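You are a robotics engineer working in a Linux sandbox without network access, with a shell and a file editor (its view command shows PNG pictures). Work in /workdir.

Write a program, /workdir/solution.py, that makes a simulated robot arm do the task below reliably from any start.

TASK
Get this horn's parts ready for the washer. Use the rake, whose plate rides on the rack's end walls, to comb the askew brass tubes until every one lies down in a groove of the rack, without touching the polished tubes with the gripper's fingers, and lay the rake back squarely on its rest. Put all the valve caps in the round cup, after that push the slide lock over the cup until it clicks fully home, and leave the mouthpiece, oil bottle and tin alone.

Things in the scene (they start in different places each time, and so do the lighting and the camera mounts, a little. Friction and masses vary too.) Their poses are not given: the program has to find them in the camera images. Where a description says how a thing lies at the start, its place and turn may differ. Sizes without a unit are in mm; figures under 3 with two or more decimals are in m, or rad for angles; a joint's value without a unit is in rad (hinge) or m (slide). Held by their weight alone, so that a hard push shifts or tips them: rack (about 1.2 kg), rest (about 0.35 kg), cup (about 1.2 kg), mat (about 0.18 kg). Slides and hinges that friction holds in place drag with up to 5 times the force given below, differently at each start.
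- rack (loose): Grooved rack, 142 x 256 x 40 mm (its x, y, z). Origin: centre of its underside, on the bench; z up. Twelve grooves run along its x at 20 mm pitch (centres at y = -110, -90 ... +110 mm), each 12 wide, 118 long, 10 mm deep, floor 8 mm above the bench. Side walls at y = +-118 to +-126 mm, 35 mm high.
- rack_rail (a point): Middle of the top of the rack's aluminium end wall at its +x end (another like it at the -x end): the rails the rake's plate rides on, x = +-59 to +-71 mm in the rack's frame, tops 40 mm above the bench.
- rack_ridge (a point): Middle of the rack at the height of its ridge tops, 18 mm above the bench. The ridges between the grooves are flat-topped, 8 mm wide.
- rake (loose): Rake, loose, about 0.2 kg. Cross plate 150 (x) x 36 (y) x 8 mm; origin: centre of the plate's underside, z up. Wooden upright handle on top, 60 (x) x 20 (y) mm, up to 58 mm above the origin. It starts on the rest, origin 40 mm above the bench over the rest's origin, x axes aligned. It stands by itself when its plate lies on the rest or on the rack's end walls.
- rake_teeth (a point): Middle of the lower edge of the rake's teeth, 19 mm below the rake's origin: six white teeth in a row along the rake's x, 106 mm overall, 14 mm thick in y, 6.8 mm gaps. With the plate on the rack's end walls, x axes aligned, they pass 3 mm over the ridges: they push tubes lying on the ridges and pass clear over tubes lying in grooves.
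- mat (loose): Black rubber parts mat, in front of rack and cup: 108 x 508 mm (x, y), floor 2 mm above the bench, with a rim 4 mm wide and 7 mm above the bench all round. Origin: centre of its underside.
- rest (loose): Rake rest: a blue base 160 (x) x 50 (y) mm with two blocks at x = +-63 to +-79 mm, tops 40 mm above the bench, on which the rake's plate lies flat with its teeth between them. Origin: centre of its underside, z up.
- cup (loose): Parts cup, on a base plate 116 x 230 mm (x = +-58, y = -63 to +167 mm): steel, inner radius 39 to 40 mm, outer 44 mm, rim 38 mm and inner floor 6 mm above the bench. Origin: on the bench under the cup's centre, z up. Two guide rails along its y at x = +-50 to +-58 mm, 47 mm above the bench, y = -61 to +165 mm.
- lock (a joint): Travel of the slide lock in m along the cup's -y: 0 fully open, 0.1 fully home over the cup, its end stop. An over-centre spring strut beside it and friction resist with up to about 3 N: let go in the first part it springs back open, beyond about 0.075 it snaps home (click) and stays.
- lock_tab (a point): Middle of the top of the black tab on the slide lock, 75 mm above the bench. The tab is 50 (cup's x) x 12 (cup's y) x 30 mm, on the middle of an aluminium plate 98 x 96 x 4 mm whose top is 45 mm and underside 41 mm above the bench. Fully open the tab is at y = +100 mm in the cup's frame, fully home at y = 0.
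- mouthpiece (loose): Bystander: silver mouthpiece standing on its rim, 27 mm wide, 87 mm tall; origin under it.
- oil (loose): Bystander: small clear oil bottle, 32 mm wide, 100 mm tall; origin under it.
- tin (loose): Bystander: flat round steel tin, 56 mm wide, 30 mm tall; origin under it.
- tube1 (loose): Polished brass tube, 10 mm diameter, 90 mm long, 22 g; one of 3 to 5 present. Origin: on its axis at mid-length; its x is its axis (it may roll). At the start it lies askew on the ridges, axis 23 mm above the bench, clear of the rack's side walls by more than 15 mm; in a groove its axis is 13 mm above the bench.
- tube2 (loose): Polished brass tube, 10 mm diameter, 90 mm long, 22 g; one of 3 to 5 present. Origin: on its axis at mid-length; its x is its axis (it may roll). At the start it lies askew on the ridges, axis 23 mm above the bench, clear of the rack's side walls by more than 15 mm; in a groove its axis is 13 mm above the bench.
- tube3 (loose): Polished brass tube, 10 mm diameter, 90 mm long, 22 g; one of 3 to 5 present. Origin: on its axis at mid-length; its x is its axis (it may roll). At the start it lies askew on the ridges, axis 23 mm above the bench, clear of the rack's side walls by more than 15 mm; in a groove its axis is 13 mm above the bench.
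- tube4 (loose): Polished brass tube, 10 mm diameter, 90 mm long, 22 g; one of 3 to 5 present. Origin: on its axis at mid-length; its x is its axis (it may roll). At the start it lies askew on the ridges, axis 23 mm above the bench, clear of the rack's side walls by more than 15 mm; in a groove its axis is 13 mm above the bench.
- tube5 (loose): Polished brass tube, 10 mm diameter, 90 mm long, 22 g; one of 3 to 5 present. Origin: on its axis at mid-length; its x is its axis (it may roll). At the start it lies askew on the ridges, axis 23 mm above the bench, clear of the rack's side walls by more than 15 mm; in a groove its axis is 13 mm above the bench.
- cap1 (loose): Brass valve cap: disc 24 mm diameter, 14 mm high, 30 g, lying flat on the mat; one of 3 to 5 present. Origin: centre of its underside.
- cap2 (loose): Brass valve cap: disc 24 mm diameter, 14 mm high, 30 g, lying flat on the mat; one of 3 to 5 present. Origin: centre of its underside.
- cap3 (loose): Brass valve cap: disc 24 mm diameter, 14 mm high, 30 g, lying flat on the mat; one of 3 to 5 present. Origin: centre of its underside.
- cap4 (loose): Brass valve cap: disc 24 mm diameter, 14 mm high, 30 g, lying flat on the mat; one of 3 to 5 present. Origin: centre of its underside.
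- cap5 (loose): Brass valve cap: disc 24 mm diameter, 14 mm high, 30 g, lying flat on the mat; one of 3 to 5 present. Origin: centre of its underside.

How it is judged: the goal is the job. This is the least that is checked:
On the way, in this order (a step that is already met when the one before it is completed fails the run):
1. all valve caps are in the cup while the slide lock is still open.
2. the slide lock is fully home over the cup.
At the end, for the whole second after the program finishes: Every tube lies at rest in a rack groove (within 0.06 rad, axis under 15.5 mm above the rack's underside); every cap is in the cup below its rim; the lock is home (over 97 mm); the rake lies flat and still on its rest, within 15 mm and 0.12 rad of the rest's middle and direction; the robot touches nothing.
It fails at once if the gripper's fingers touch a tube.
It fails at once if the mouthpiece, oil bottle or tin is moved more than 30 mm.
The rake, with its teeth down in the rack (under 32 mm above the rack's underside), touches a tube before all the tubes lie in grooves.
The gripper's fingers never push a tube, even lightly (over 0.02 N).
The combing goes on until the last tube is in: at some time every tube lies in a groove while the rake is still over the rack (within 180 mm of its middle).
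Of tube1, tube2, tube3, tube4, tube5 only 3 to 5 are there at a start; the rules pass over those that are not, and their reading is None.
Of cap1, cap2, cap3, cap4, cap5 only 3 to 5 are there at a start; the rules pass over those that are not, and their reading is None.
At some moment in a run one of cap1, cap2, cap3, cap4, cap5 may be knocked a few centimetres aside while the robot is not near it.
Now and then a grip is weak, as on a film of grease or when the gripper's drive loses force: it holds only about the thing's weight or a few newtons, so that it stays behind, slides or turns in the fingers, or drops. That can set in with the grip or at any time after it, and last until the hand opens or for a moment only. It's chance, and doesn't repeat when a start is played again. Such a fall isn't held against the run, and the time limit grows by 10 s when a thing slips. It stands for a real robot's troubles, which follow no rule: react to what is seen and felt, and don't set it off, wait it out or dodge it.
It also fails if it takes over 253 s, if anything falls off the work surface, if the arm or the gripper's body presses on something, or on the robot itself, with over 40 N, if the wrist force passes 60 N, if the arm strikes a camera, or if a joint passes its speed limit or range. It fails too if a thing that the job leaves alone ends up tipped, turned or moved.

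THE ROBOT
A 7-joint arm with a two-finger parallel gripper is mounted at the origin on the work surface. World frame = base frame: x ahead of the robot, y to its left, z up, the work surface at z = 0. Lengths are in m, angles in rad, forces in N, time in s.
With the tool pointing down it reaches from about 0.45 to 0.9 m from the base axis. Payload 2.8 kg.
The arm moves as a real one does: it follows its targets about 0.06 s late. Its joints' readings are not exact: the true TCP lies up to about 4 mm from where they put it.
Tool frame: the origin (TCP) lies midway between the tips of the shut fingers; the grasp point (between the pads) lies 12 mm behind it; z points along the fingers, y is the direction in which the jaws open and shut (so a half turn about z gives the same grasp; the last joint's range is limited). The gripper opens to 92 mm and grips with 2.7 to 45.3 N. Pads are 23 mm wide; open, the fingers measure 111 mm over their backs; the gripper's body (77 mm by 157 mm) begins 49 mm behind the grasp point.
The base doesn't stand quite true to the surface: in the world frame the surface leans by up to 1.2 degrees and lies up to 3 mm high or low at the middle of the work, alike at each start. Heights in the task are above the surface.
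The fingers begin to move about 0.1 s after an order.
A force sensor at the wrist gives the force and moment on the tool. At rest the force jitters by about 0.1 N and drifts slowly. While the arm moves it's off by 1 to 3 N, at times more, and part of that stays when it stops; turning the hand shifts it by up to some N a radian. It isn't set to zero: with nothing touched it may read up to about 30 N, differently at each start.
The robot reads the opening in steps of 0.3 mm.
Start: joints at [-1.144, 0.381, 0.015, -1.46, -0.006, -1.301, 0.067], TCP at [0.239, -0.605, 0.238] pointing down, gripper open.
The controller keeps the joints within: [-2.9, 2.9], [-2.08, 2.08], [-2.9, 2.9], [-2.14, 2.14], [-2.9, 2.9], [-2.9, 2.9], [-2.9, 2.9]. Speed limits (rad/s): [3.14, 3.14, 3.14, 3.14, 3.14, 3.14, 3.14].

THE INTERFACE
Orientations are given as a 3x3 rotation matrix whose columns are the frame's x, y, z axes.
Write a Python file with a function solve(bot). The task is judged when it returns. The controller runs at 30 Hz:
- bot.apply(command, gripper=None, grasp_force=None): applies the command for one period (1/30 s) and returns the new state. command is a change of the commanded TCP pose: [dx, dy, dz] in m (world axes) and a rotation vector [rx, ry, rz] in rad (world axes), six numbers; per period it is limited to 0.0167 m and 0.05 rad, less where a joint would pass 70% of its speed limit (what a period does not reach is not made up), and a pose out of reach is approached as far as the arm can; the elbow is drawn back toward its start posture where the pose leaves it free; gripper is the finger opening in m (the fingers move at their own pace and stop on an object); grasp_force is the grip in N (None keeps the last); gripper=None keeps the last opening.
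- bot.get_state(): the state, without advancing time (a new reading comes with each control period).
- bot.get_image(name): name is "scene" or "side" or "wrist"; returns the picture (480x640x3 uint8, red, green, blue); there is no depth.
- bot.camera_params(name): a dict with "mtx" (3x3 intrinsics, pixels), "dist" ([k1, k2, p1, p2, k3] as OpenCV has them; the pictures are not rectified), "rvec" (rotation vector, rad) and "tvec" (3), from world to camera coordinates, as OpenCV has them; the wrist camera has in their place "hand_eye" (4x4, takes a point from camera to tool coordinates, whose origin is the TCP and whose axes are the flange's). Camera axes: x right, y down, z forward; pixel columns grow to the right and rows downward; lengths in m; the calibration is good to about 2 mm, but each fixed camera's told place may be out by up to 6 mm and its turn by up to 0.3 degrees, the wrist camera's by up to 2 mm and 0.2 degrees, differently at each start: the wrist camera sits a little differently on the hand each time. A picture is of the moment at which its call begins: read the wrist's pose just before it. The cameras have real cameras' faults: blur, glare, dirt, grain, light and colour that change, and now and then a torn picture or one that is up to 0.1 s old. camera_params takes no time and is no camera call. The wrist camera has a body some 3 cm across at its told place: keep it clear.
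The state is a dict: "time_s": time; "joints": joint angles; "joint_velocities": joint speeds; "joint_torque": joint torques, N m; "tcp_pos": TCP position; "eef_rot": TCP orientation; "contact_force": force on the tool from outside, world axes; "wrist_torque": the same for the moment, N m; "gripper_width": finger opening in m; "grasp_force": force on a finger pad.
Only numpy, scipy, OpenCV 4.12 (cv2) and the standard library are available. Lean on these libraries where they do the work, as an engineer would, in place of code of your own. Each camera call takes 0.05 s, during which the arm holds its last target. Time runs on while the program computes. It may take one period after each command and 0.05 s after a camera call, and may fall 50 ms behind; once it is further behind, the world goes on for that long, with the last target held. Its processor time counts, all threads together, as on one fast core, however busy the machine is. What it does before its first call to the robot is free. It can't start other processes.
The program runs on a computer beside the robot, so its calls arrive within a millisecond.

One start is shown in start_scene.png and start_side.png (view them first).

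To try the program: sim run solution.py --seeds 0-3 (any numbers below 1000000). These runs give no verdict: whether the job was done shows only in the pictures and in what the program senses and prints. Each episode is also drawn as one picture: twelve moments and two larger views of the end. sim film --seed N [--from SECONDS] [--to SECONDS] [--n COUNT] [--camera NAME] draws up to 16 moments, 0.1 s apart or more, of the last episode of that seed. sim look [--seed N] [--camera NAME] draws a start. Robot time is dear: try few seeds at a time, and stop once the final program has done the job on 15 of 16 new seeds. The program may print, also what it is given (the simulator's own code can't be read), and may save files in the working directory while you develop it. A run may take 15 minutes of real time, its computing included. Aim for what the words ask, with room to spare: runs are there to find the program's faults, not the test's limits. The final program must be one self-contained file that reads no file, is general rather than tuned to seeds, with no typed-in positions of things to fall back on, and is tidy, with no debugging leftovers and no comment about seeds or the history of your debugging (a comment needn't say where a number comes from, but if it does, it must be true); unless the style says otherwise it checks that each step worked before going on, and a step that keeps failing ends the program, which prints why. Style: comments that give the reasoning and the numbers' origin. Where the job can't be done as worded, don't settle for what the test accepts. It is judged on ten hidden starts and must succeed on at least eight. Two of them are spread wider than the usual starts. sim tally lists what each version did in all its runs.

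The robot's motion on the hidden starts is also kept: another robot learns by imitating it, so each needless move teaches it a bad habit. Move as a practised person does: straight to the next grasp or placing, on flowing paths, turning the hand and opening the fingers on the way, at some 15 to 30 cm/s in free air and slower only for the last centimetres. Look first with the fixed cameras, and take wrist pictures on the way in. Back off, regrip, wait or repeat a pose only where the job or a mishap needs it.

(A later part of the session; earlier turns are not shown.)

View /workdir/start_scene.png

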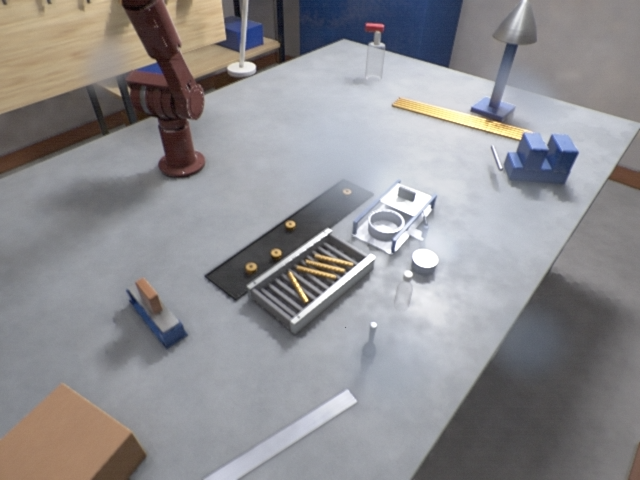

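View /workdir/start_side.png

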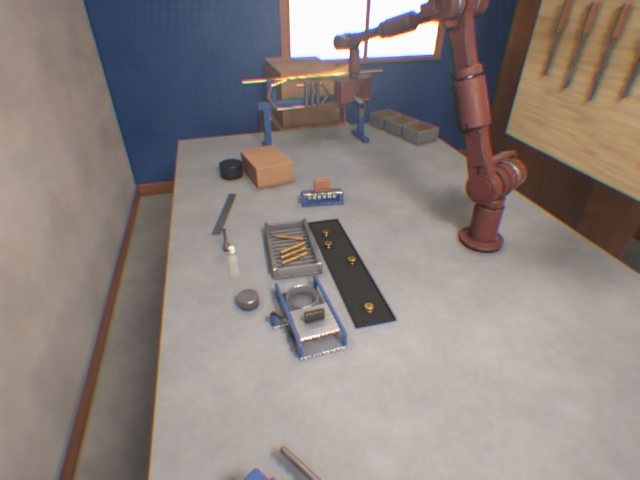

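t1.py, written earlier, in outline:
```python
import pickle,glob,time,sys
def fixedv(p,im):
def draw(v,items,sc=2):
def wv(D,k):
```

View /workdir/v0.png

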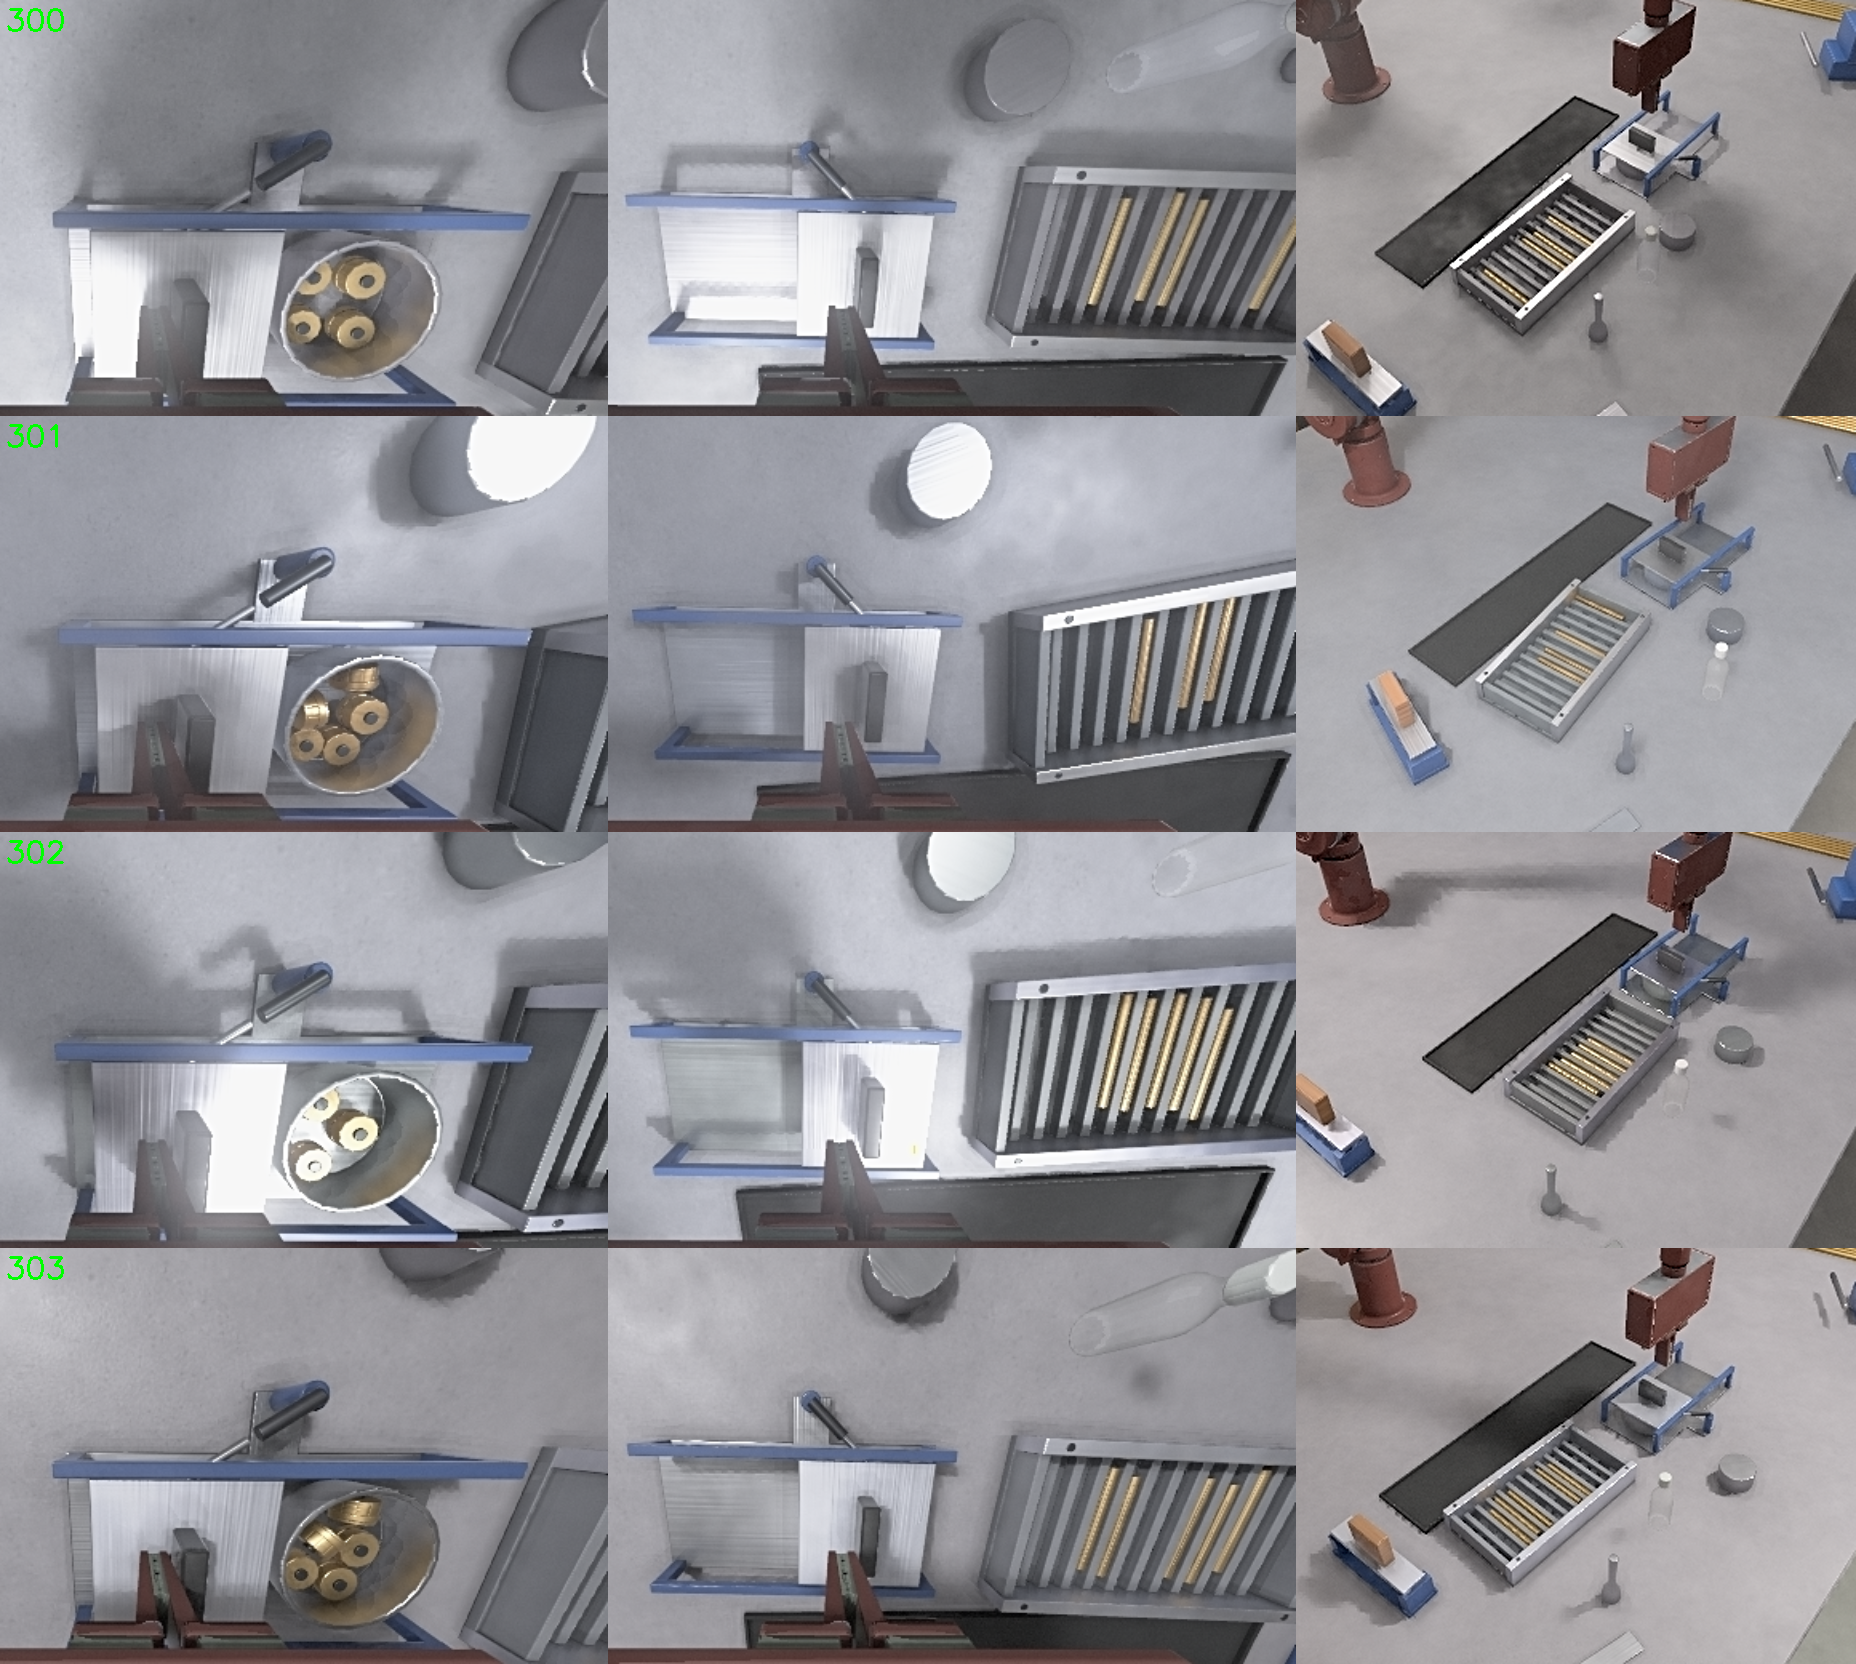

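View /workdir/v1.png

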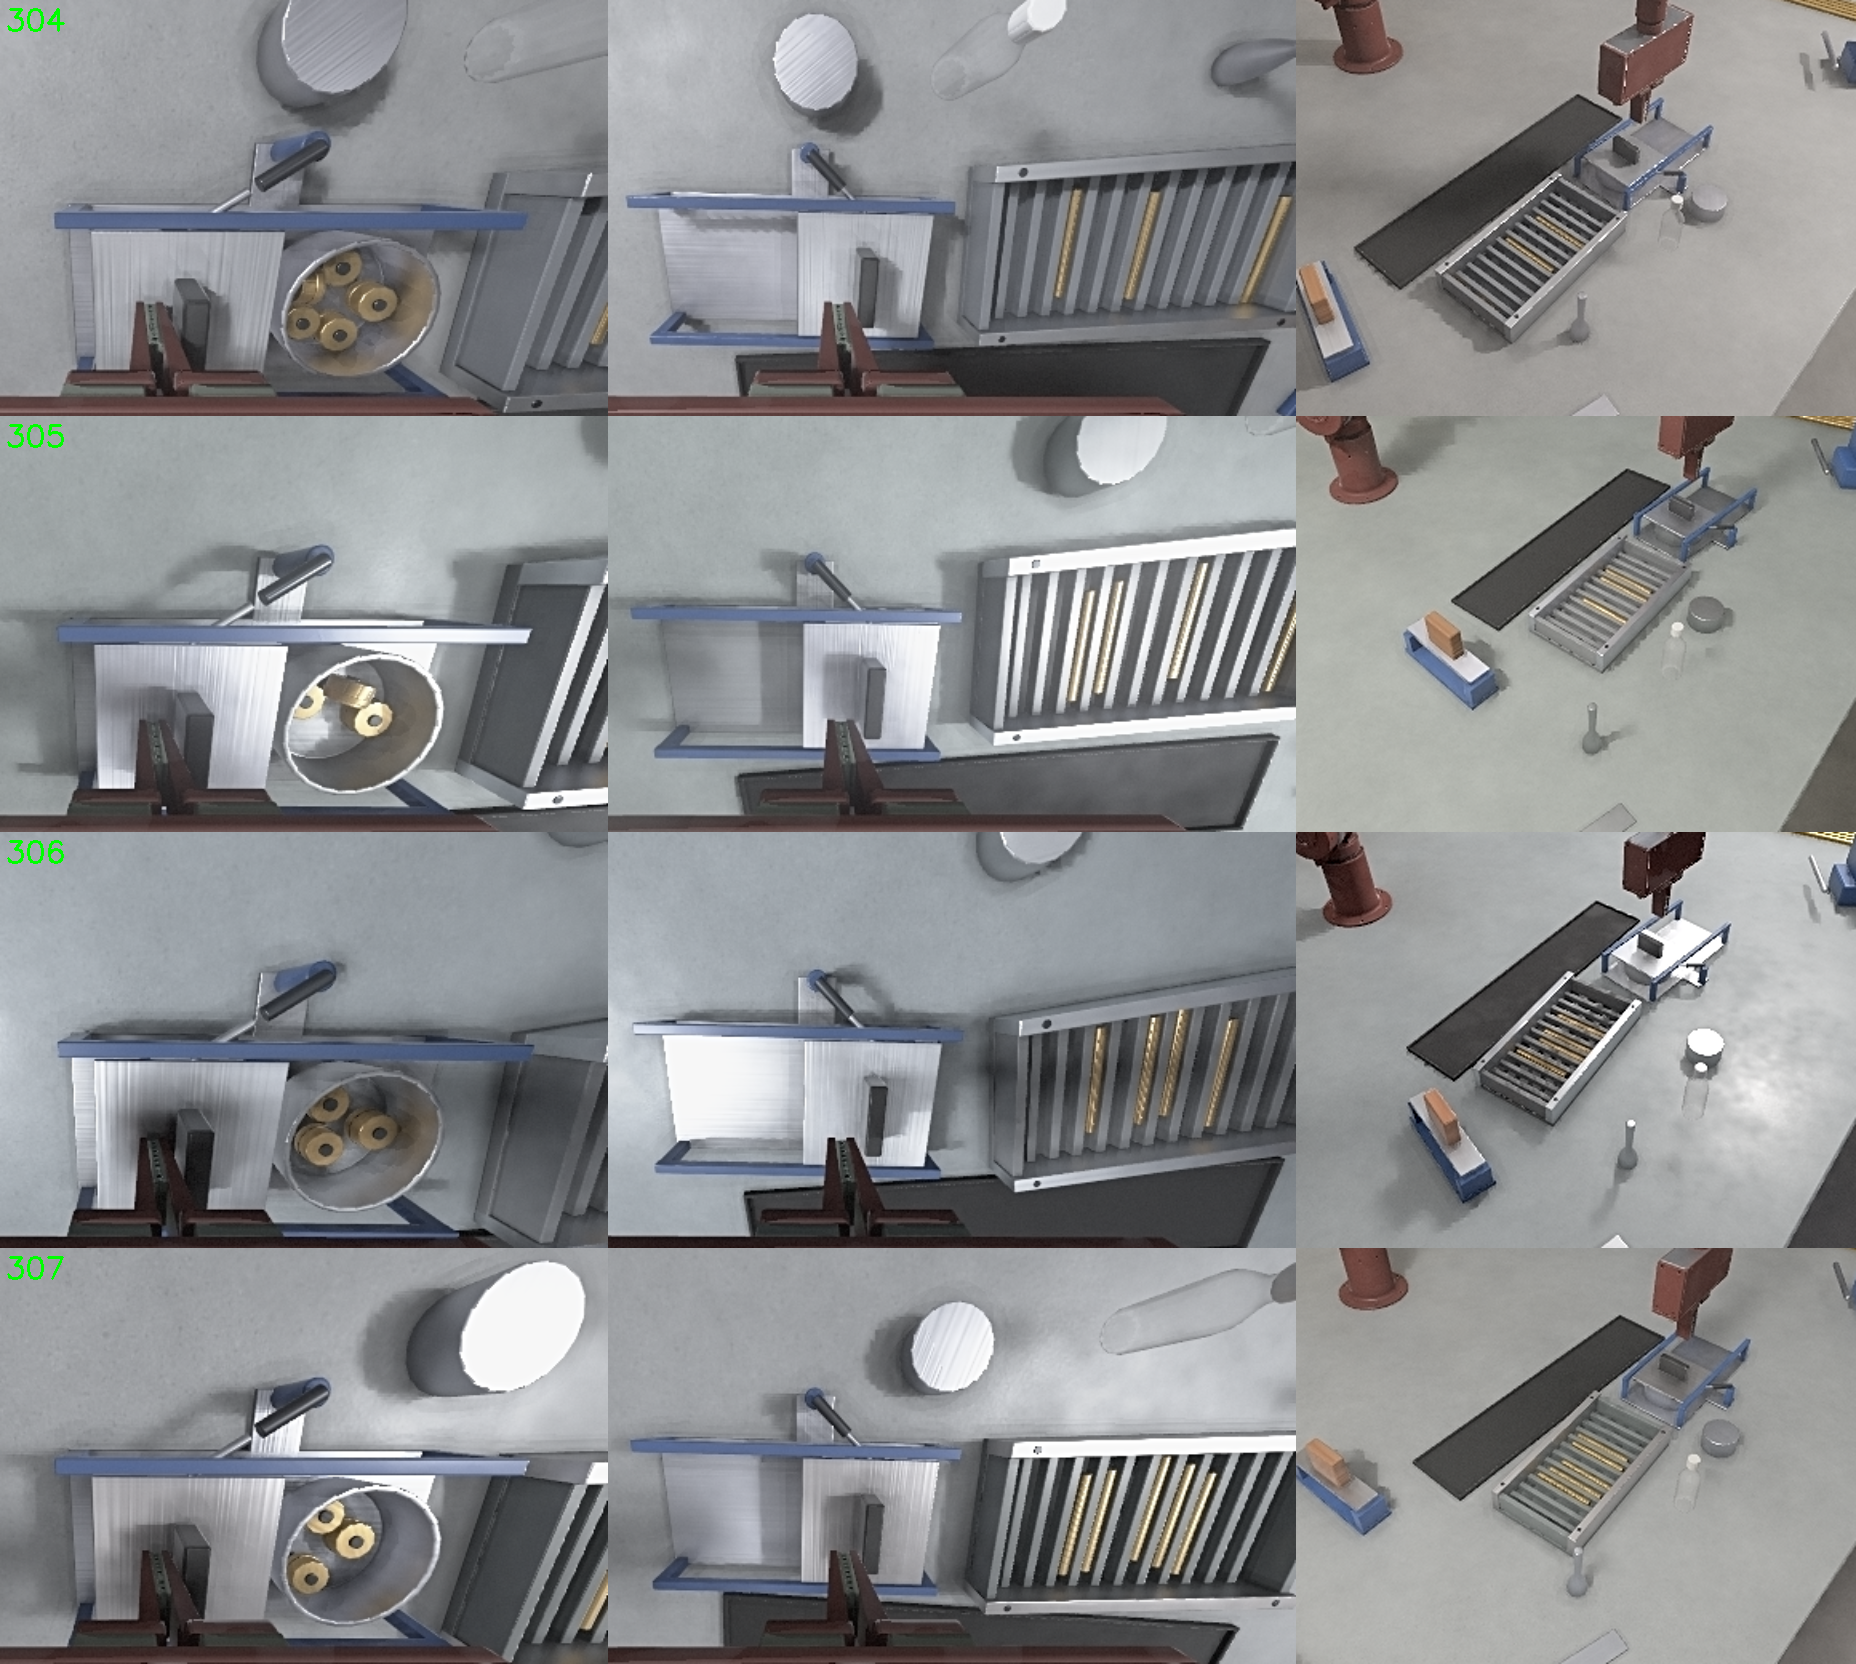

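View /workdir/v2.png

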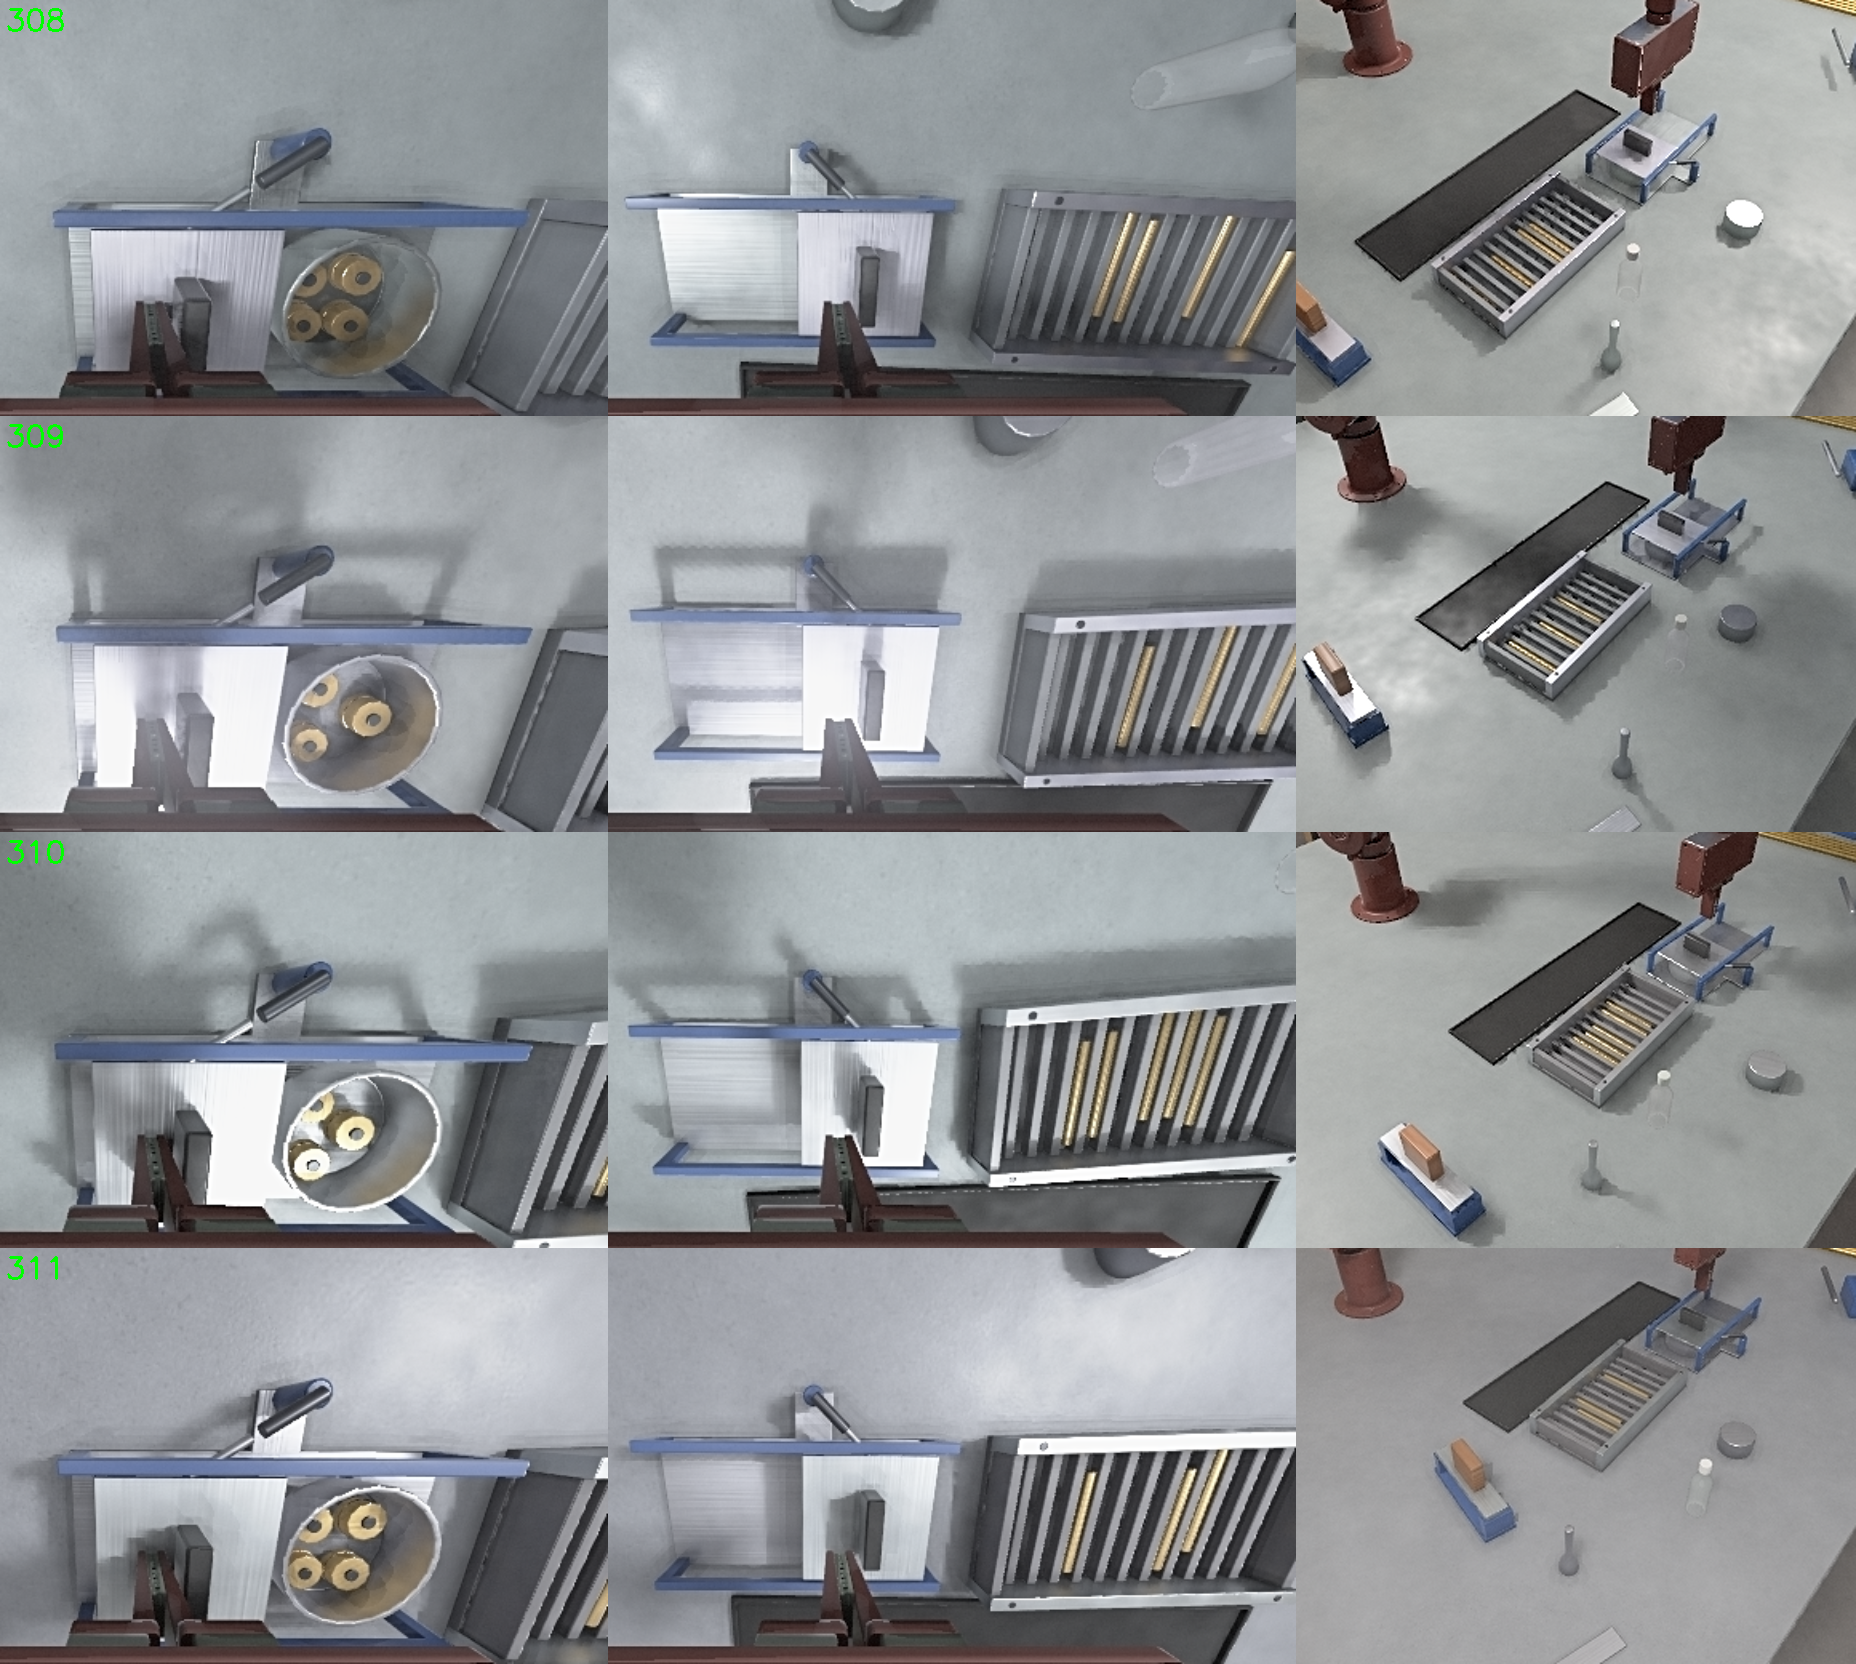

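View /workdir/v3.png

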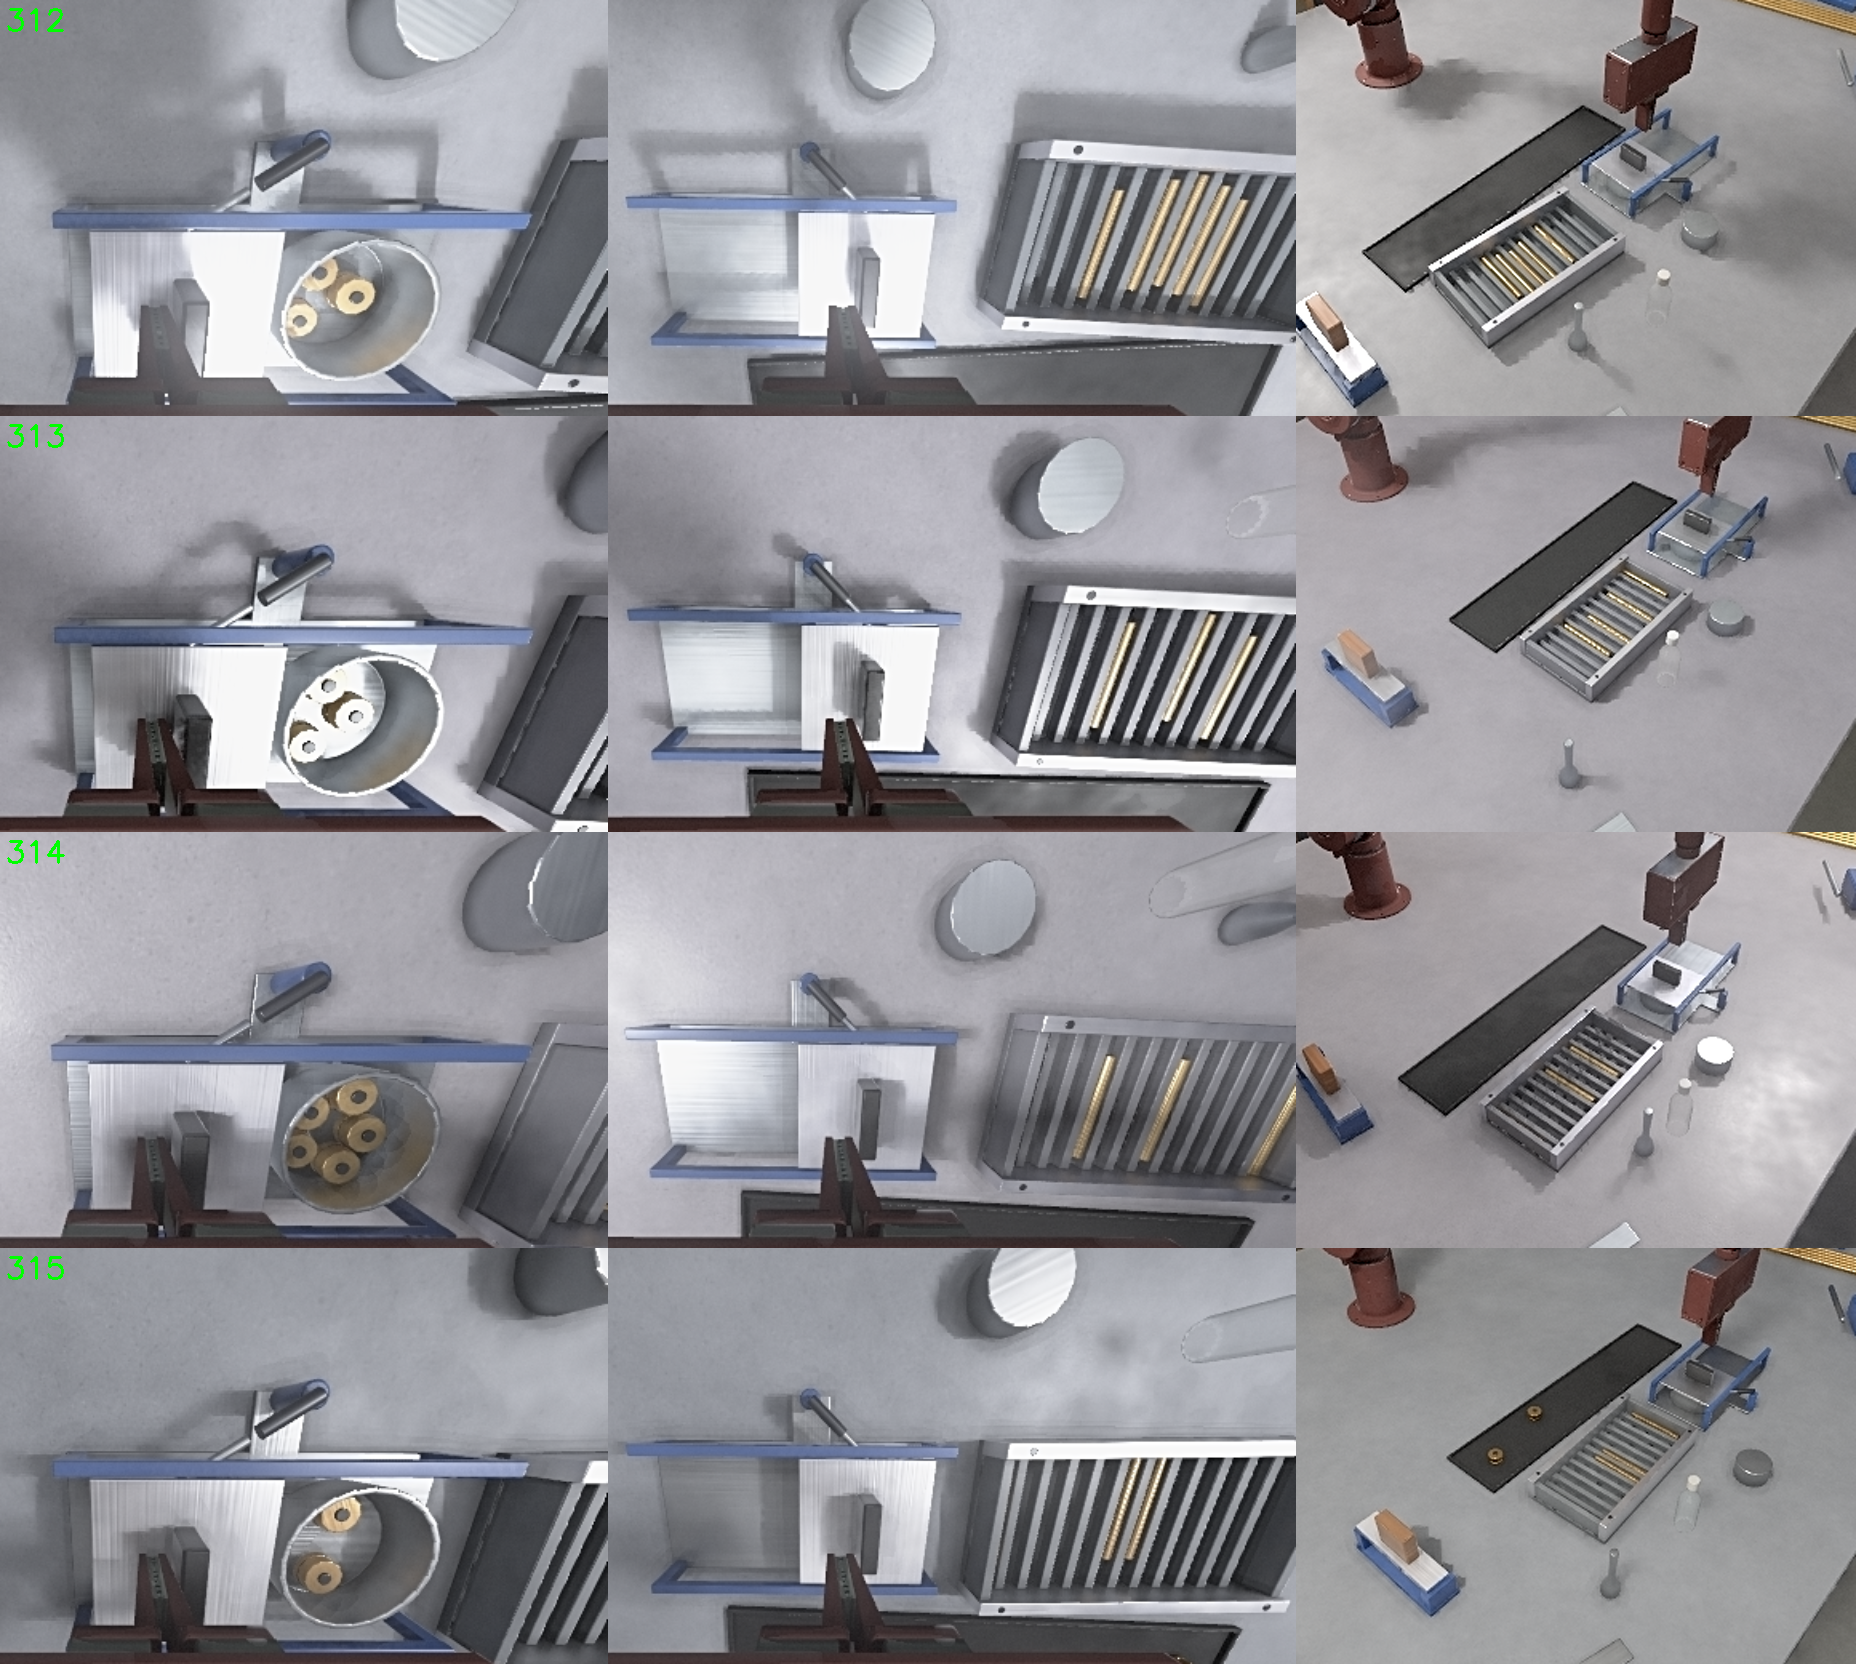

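```bash
cd /workdir && cp solution.py keep/sol_v34.py; cat > probe315.py <<'E'
import pickle
def solve(bot):
    D={n:(bot.camera_params(n),[bot.get_image(n) for _ in range(3)]) for n in ('scene','side')}
    pickle.dump(D,open('/workdir/f/315.pkl','wb'))
E
sim run probe315.py --seeds 315 | head -1; ls f | head -30; cat > t18.py <<'E'
from t1 import *
D=pickle.load(open('f/315.pkl','rb'));o=[]
for k in range(3):
    vs=[fixedv(D[n][0],D[n][1][k]) for n in('scene','side')]
    J=Job.__new__(Job);J.mat,J.cup,J.rest,J.rack,err=survey(vs)
    print([pose_of(T)[[0,1,3]]*1e3 for T in (J.mat,J.cup,J.rest,J.rack)],[e[:2,3]*1e3 for e in err])
    for l in (.52,.35,.2):print(l,np.array(J.caps_by_mat(vs,l)).ravel()*1e3)
    points = moved(J.mat, grid(span(-130, 100), span(-310, 310), 10 * MM))
    if k==0:
        P=[v.plan(points)[0] for v in vs]
        o=np.hstack([np.clip(p[...,::-1],0,255) for p in P]+[np.dstack([brass(p)*255]*3) for p in P]).astype(np.uint8)
        a=np.vstack([v.image[...,::-1] for v in vs]);o=cv2.resize(o,(1400,960));cv2.imwrite('m.png',np.hstack([a,o]))
E
python3 t18.py
```

View /workdir/m.png

```text
seed 315: ran (1.6 s)
315.pkl
3721520.pkl
3777115.pkl
3828072.pkl
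3899555.pkl
3917281.pkl
3922851.pkl
3926279.pkl
3933759.pkl
3961724.pkl
3967816.pkl
4103110.pkl
4124230.pkl
4125357.pkl
4133705.pkl
4190082.pkl
4226494.pkl
4237490.pkl
4241398.pkl
4363159.pkl
4381352.pkl
[array([492.6,  65.2,  -3.5]), array([651.3, 198. ,  33.4]), array([ 552.7, -356.6,   -1.3]), array([648.2, -27.2,  50.5])] [array([-4.6,  8.2]), array([ 4.6, -8.2])]
0.52 [485.3 259.2  10.  495.  169.2  10. ]
0.35 [ 485.3  259.2   10.   495.   169.2   10.   497.9 -140.8   10. ]
0.2 [ 485.3  259.2   10.   495.   169.2   10.   497.9 -140.8   10.   474.3  -28.8   10. ]
[array([492.6,  65. ,  -3.5]), array([651.3, 198. ,  33.4]), array([ 553. , -356.9,   -1.3]), array([648.2, -27.2,  50.5])] [array([-4.6,  8. ]), array([ 4.6, -8. ])]
0.52 [485.3 259.1  10.  495.  169.   10. ]
0.35 [ 485.3  259.1   10.   495.   169.    10.   497.9 -141.    10. ]
0.2 [ 485.3  259.1   10.   495.   169.    10.   497.9 -141.    10.   474.3  -28.9   10. ]
[array([492.6,  65.2,  -3.5]), array([651.2, 198.3,  33.4]), array([ 552.7, -356.6,   -1.3]), array([648.2, -27.2,  50.5])] [array([-4.6,  8.2]), array([ 4.6, -8.2])]
0.52 [485.3 259.2  10.  495.  169.2  10. ]
0.35 [ 485.3  259.2   10.   495.   169.2   10.   497.9 -140.8   10. ]
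0.2 [ 485.3  259.2   10.   495.   169.2   10.   497.9 -140.8   10.   472.3  -26.8   10. ]
```

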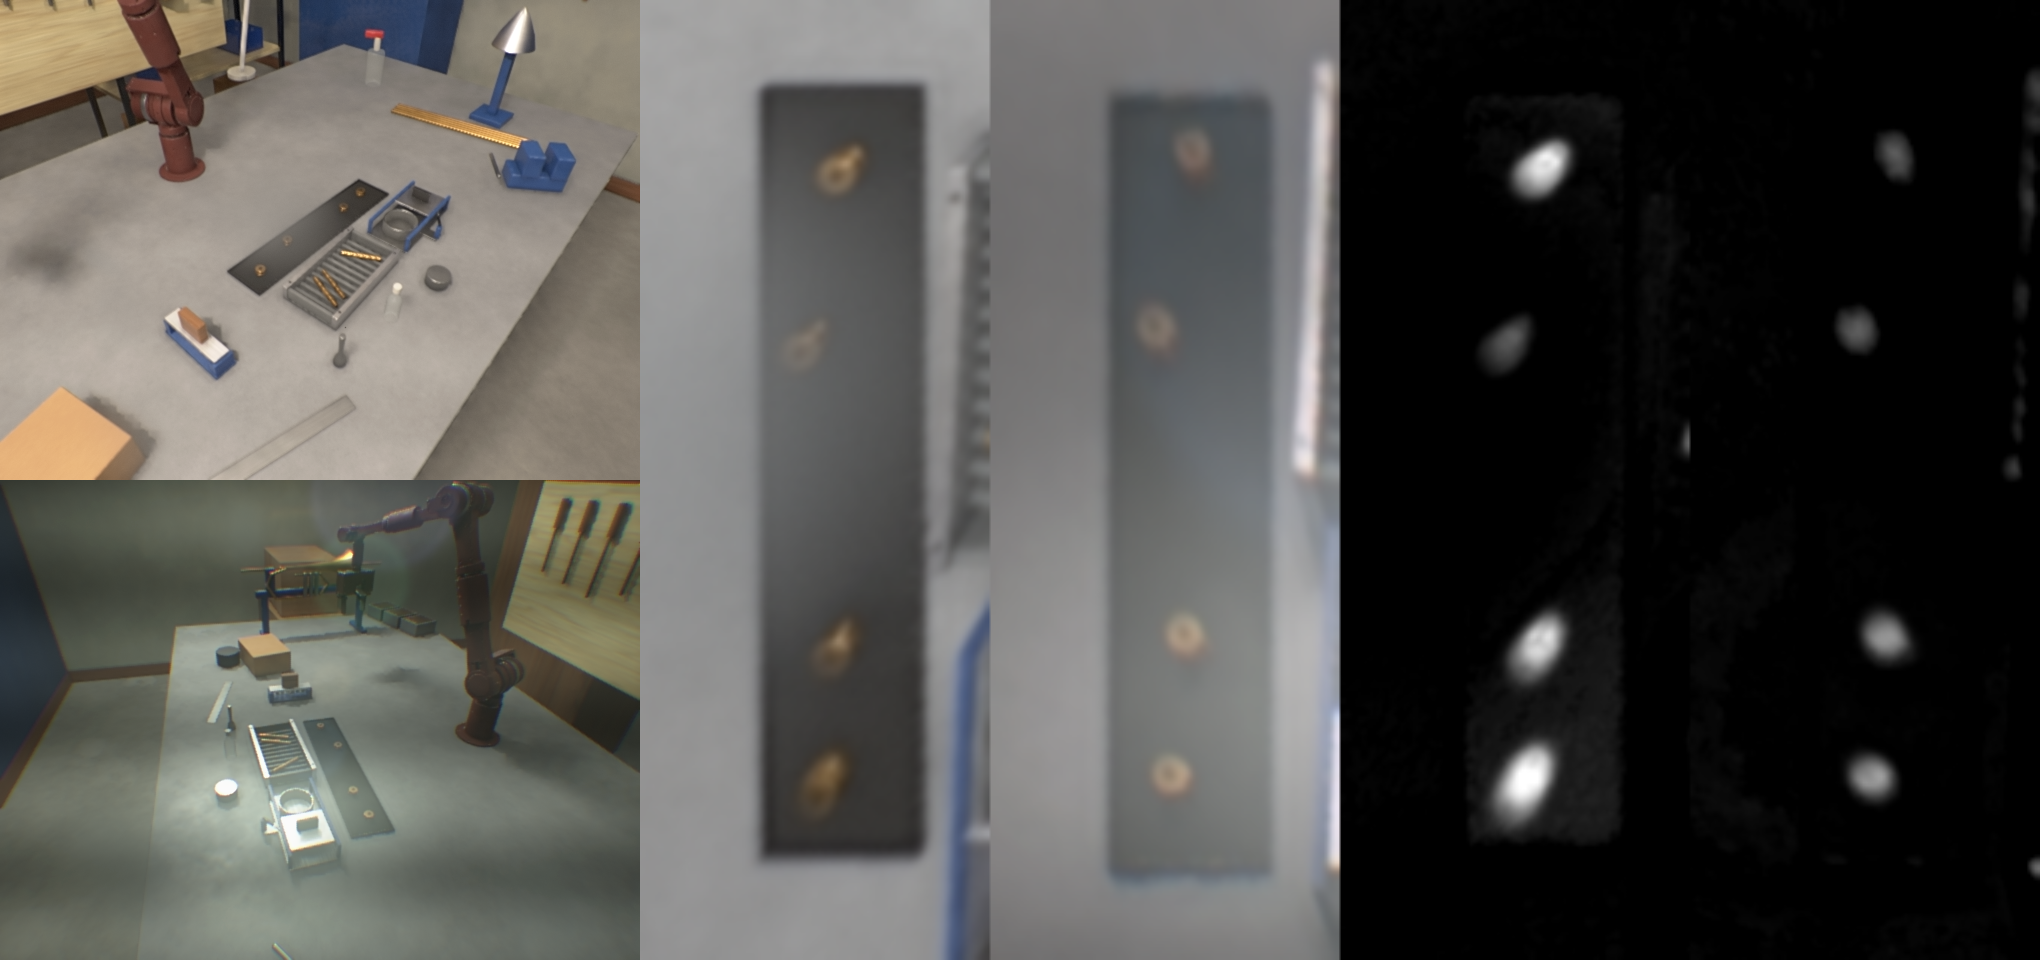

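```bash
cd /workdir && cat > t19.py <<'E'
from t1 import *
import os
def scores(like,points):
    r = np.linalg.norm(grid(*[np.arange(-26, 27, 2.)] * 2), axis=2);disc, ring = r <= 11, (r > 19) & (r <= 26)
    kernel = np.float32(disc / disc.sum() - 0.7 * ring / ring.sum());like=np.float32(like);o=[]
    for _ in range(7):
        _, top, _, (i, j) = cv2.minMaxLoc(cv2.filter2D(like, -1, kernel, borderType=cv2.BORDER_CONSTANT));o.append(top);cv2.circle(like,(i,j),10,0,-1)
    return ' '.join('%3d'%(100*x) for x in o)
def warm(plan):
    r,g,b=cv2.split(plan-cv2.medianBlur(np.uint8(np.clip(plan,0,255)),31))
    return np.clip(np.minimum(r-b,2*(g-b))/20,0,1)
def ev(name,vs,S):
    mat,cup,rest,rack=S
    points = moved(mat, grid(span(-130, 100), span(-310, 310), 10 * MM));P=[v.plan(points)[0] for v in vs]
    ok=~(within(rack, points, -71, 71, -128, 128) | within(cup, points, -50, 50, -63, 63)| within(rest, points, -130, 100, -130, 90))
    on=within(mat,points,-50,50,-250,250)
    print(name.ljust(18),scores(np.mean([brass(p) for p in P],0)*ok,points),'|',scores(np.mean([warm(p) for p in P],0)*on,points),'|',scores(np.min([warm(p) for p in P],0)*on,points))
for f in sorted(glob.glob('f/*')):
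    D=pickle.load(open(f,'rb'));vs=[fixedv(D[n][0],D[n][1][1]) for n in('scene','side')];ev(f,vs,survey(vs)[:4])
for f in sorted(glob.glob('r/*')):
    D=pickle.load(open(f,'rb'));I=D['im'];S=[i for i,x in enumerate(I) if x[0]=='scene']
    if len(S)<2:continue
    vs=[wv(D,0),wv(D,1)];R=survey(vs);ev(f,vs,R[:4]);vs=[wv(D,S[-1]),wv(D,S[-1]+1)]
    for v,e in zip(vs,R[4]):v.camera=e@v.camera
    ev('   end %.0f'%I[S[-1]][1]['time_s'],vs,R[:4])
E
python3 t19.py
```

```text
f/315.pkl           61  54  46  25  12   9   8 |  89  88  87  72  25  14  13 |  94  91  82  60  15   5   1
f/3721520.pkl       79  79  78  74  33  23  19 |  90  80  79  78  65  43  33 |  99  96  96  95  44   6   5
f/3777115.pkl       86  86  82  81  75  22  18 |  90  90  83  82  81  39  33 |  99  98  98  98  96  14   3
f/3828072.pkl       82  81  81  81  79  29  24 |  82  81  81  80  79  62  41 |  97  97  97  96  95  49   6
f/3899555.pkl       86  83  77  15  13  11  11 |  87  86  83  30  29  27  26 |  97  97  96   5   5   4   4
f/3917281.pkl       83  79  78  75  66  41  45 |  86  85  85  83  81  43  41 |  99  98  97  95  93  36  22
f/3922851.pkl       85  85  84  83  17  14  11 |  88  88  86  81  51  27  27 |  99  98  98  97  31   6   3
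f/3926279.pkl       73  73  72  72  69  26  25 |  87  86  82  81  77  50  47 |  99  98  96  95  95  44  25
f/3933759.pkl       84  80  78  77  29  24  22 |  88  84  79  78  44  39  35 |  99  99  96  96  31   6   3
f/3961724.pkl       77  77  74  30  27  21  17 |  86  84  81  48  42  37  31 |  99  98  97  44   3   3   2
f/3967816.pkl       80  79  78  21  20  19  19 |  79  78  74  37  35  34  33 |  97  96  93  19   9   6   5
f/4103110.pkl       83  80  80  79  16  14  12 |  94  93  89  88  59  22  21 |  99  98  98  98  34   5   3
f/4124230.pkl       77  72  65  16  16  15  13 |  82  80  79  53  35  35  32 |  97  97  96  46   3   2   2
f/4125357.pkl       78  76  75  74  27  24  20 |  80  79  78  77  41  41  39 |  98  98  97  96  31   4   4
f/4133705.pkl       81  74  73  72  31  29  28 |  83  82  78  75  52  45  39 |  99  95  93  93  36   8   7
f/4190082.pkl       88  84  80  20  19  17  10 |  89  85  85  35  32  30  27 |  98  98  97  19   6   6   5
f/4226494.pkl       76  75  73  73  35  20  15 |  83  82  82  79  63  44  35 |  99  98  98  95  41   6   2
f/4237490.pkl       85  84  84  83  16  16  16 |  88  86  80  80  30  30  29 |  99  98  98  96  21   6   4
f/4241398.pkl       82  81  79  74  26  23  19 |  88  82  80  79  49  41  37 |  97  97  96  96  42   5   4
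f/4363159.pkl       78  77  70  60  27  24  19 |  81  81  80  78  40  39  38 |  98  98  97  96  27   5   3
f/4381352.pkl       81  80  79  79  78  30  26 |  87  84  83  83  78  45  44 |  98  97  97  97  94  36   8
r/3760125.pkl       86  84  83  82  82  15  15 |  92  92  92  89  88  63  28 |  99  99  99  98  98  44   6
   end 41           21  21  19  19  18  18  17 |  42  31  20  12  11   8   8 |  22   8   4   3   3   3   2
r/3768722.pkl       85  83  82  80  18  15  14 |  91  90  85  79  26  25  24 |  99  98  97  96  12   4   3
   end 43            8   6   7   6   6   6   6 |  28  26   5   5   4   3   3 |  15   6   2   1   1   1   0
r/3777115.pkl       86  86  81  80  75  22  18 |  90  89  84  82  81  43  27 |  98  98  98  98  96  16   4
   end 34            6   5   5   5   6   6   6 |  24  10   9   9   8   7   6 |   4   3   3   2   1   1   0
r/3917281.pkl       82  78  76  72  67  30  30 |  88  84  83  83  80  42  41 |  98  97  96  95  95  38  17
   end 42           41  36  34  32  31  37  35 |  39  38  34  27  23  21  19 |  33  10   7   4   1   1   1
r/3922851.pkl       85  85  84  83  18  15  12 |  89  88  85  80  52  27  24 |  99  99  97  97  31   6   3
   end 40           18  14  13  11   9   8   7 |  47  24  12   8   7   4   3 |  24   5   2   1   0   0   0
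r/3961724.pkl       78  77  73  27  26  21  17 |  86  83  79  46  41  38  32 |  99  98  96  43   4   4   3
   end 34           24  15  13  12  13  12  11 |  40  32  13   7   5   5   4 |  30   8   2   1   1   1   1
r/3967816.pkl       80  79  78  21  20  19  19 |  79  79  75  37  36  34  33 |  97  96  93  20   9   7   6
   end 31           81  80  64  35  33  29  21 |  81  78  71  38  36  36  34 |  99  96  73  18   9   4   2
r/3989704.pkl       70  68  67  26  23  23  19 |  81  80  79  41  38  37  34 |  98  98  96   9   5   3   2
   end 34           11  11   8   8  10   9   8 |  33  30  17   7   5   5   4 |   3   3   3   2   1   1   1
r/4103110.pkl       81  81  78  78  17  13  13 |  95  93  88  87  53  26  25 |  99  98  98  97  28   3   2
   end 28           17  16  15  13  14  12  11 |  47  25  18  17  11  10   7 |  23   2   2   2   1   1   1
r/4124230.pkl       78  71  64  15  15  15  13 |  83  81  79  52  35  34  32 |  97  96  96  45   3   2   2
   end 34           18  11  11   9   8   7   8 |  53  36  33  15  13  11  10 |  45   5   4   1   1   1   1
r/4125357.pkl       77  76  75  74  24  24  21 |  79  79  79  77  42  41  40 |  98  97  97  97  32   4   4
   end 32           78  73  41  38  33  31  28 |  82  80  46  41  41  41  32 |  99  97  31   7   3   2   2
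r/4133705.pkl       79  78  72  69  33  30  23 |  81  80  79  78  45  43  43 |  98  97  97  95  30   8   7
   end 15           80  69  44  39  35  32  30 |  83  83  47  46  42  41  39 |  98  96  25  22  15  13   8
r/4157750.pkl       83  81  77  20  16  13  13 |  88  85  85  56  33  29  27 |  97  97  97  23   9   6   3
   end 35           81  80  78  29  23  22  21 |  94  87  83  33  31  24  22 |  98  98  96   7   6   6   3
r/4173940.pkl       82  76  72  18  17  17  15 |  86  82  80  34  33  30  30 |  99  98  97  28  12   6   1
   end 35           11   8   5   5   4   4   3 |  34  29  16   5   4   4   3 |  26  13   6   2   0   0   0
r/4241398.pkl       82  81  80  74  27  22  19 |  88  82  79  79  50  37  37 |  98  97  97  96  44   5   4
   end 18           81  69  46  46  24  18  13 |  82  82  50  44  43  32  32 |  97  88  44  10   8   5   5
r/4363159.pkl       78  77  70  61  26  24  19 |  81  80  80  78  39  38  35 |  98  97  97  95  28   7   5
   end 26           19  14   8   7   7   7   8 |  30  26  16  16  15  15  11 |  10   5   2   2   2   1   1
```

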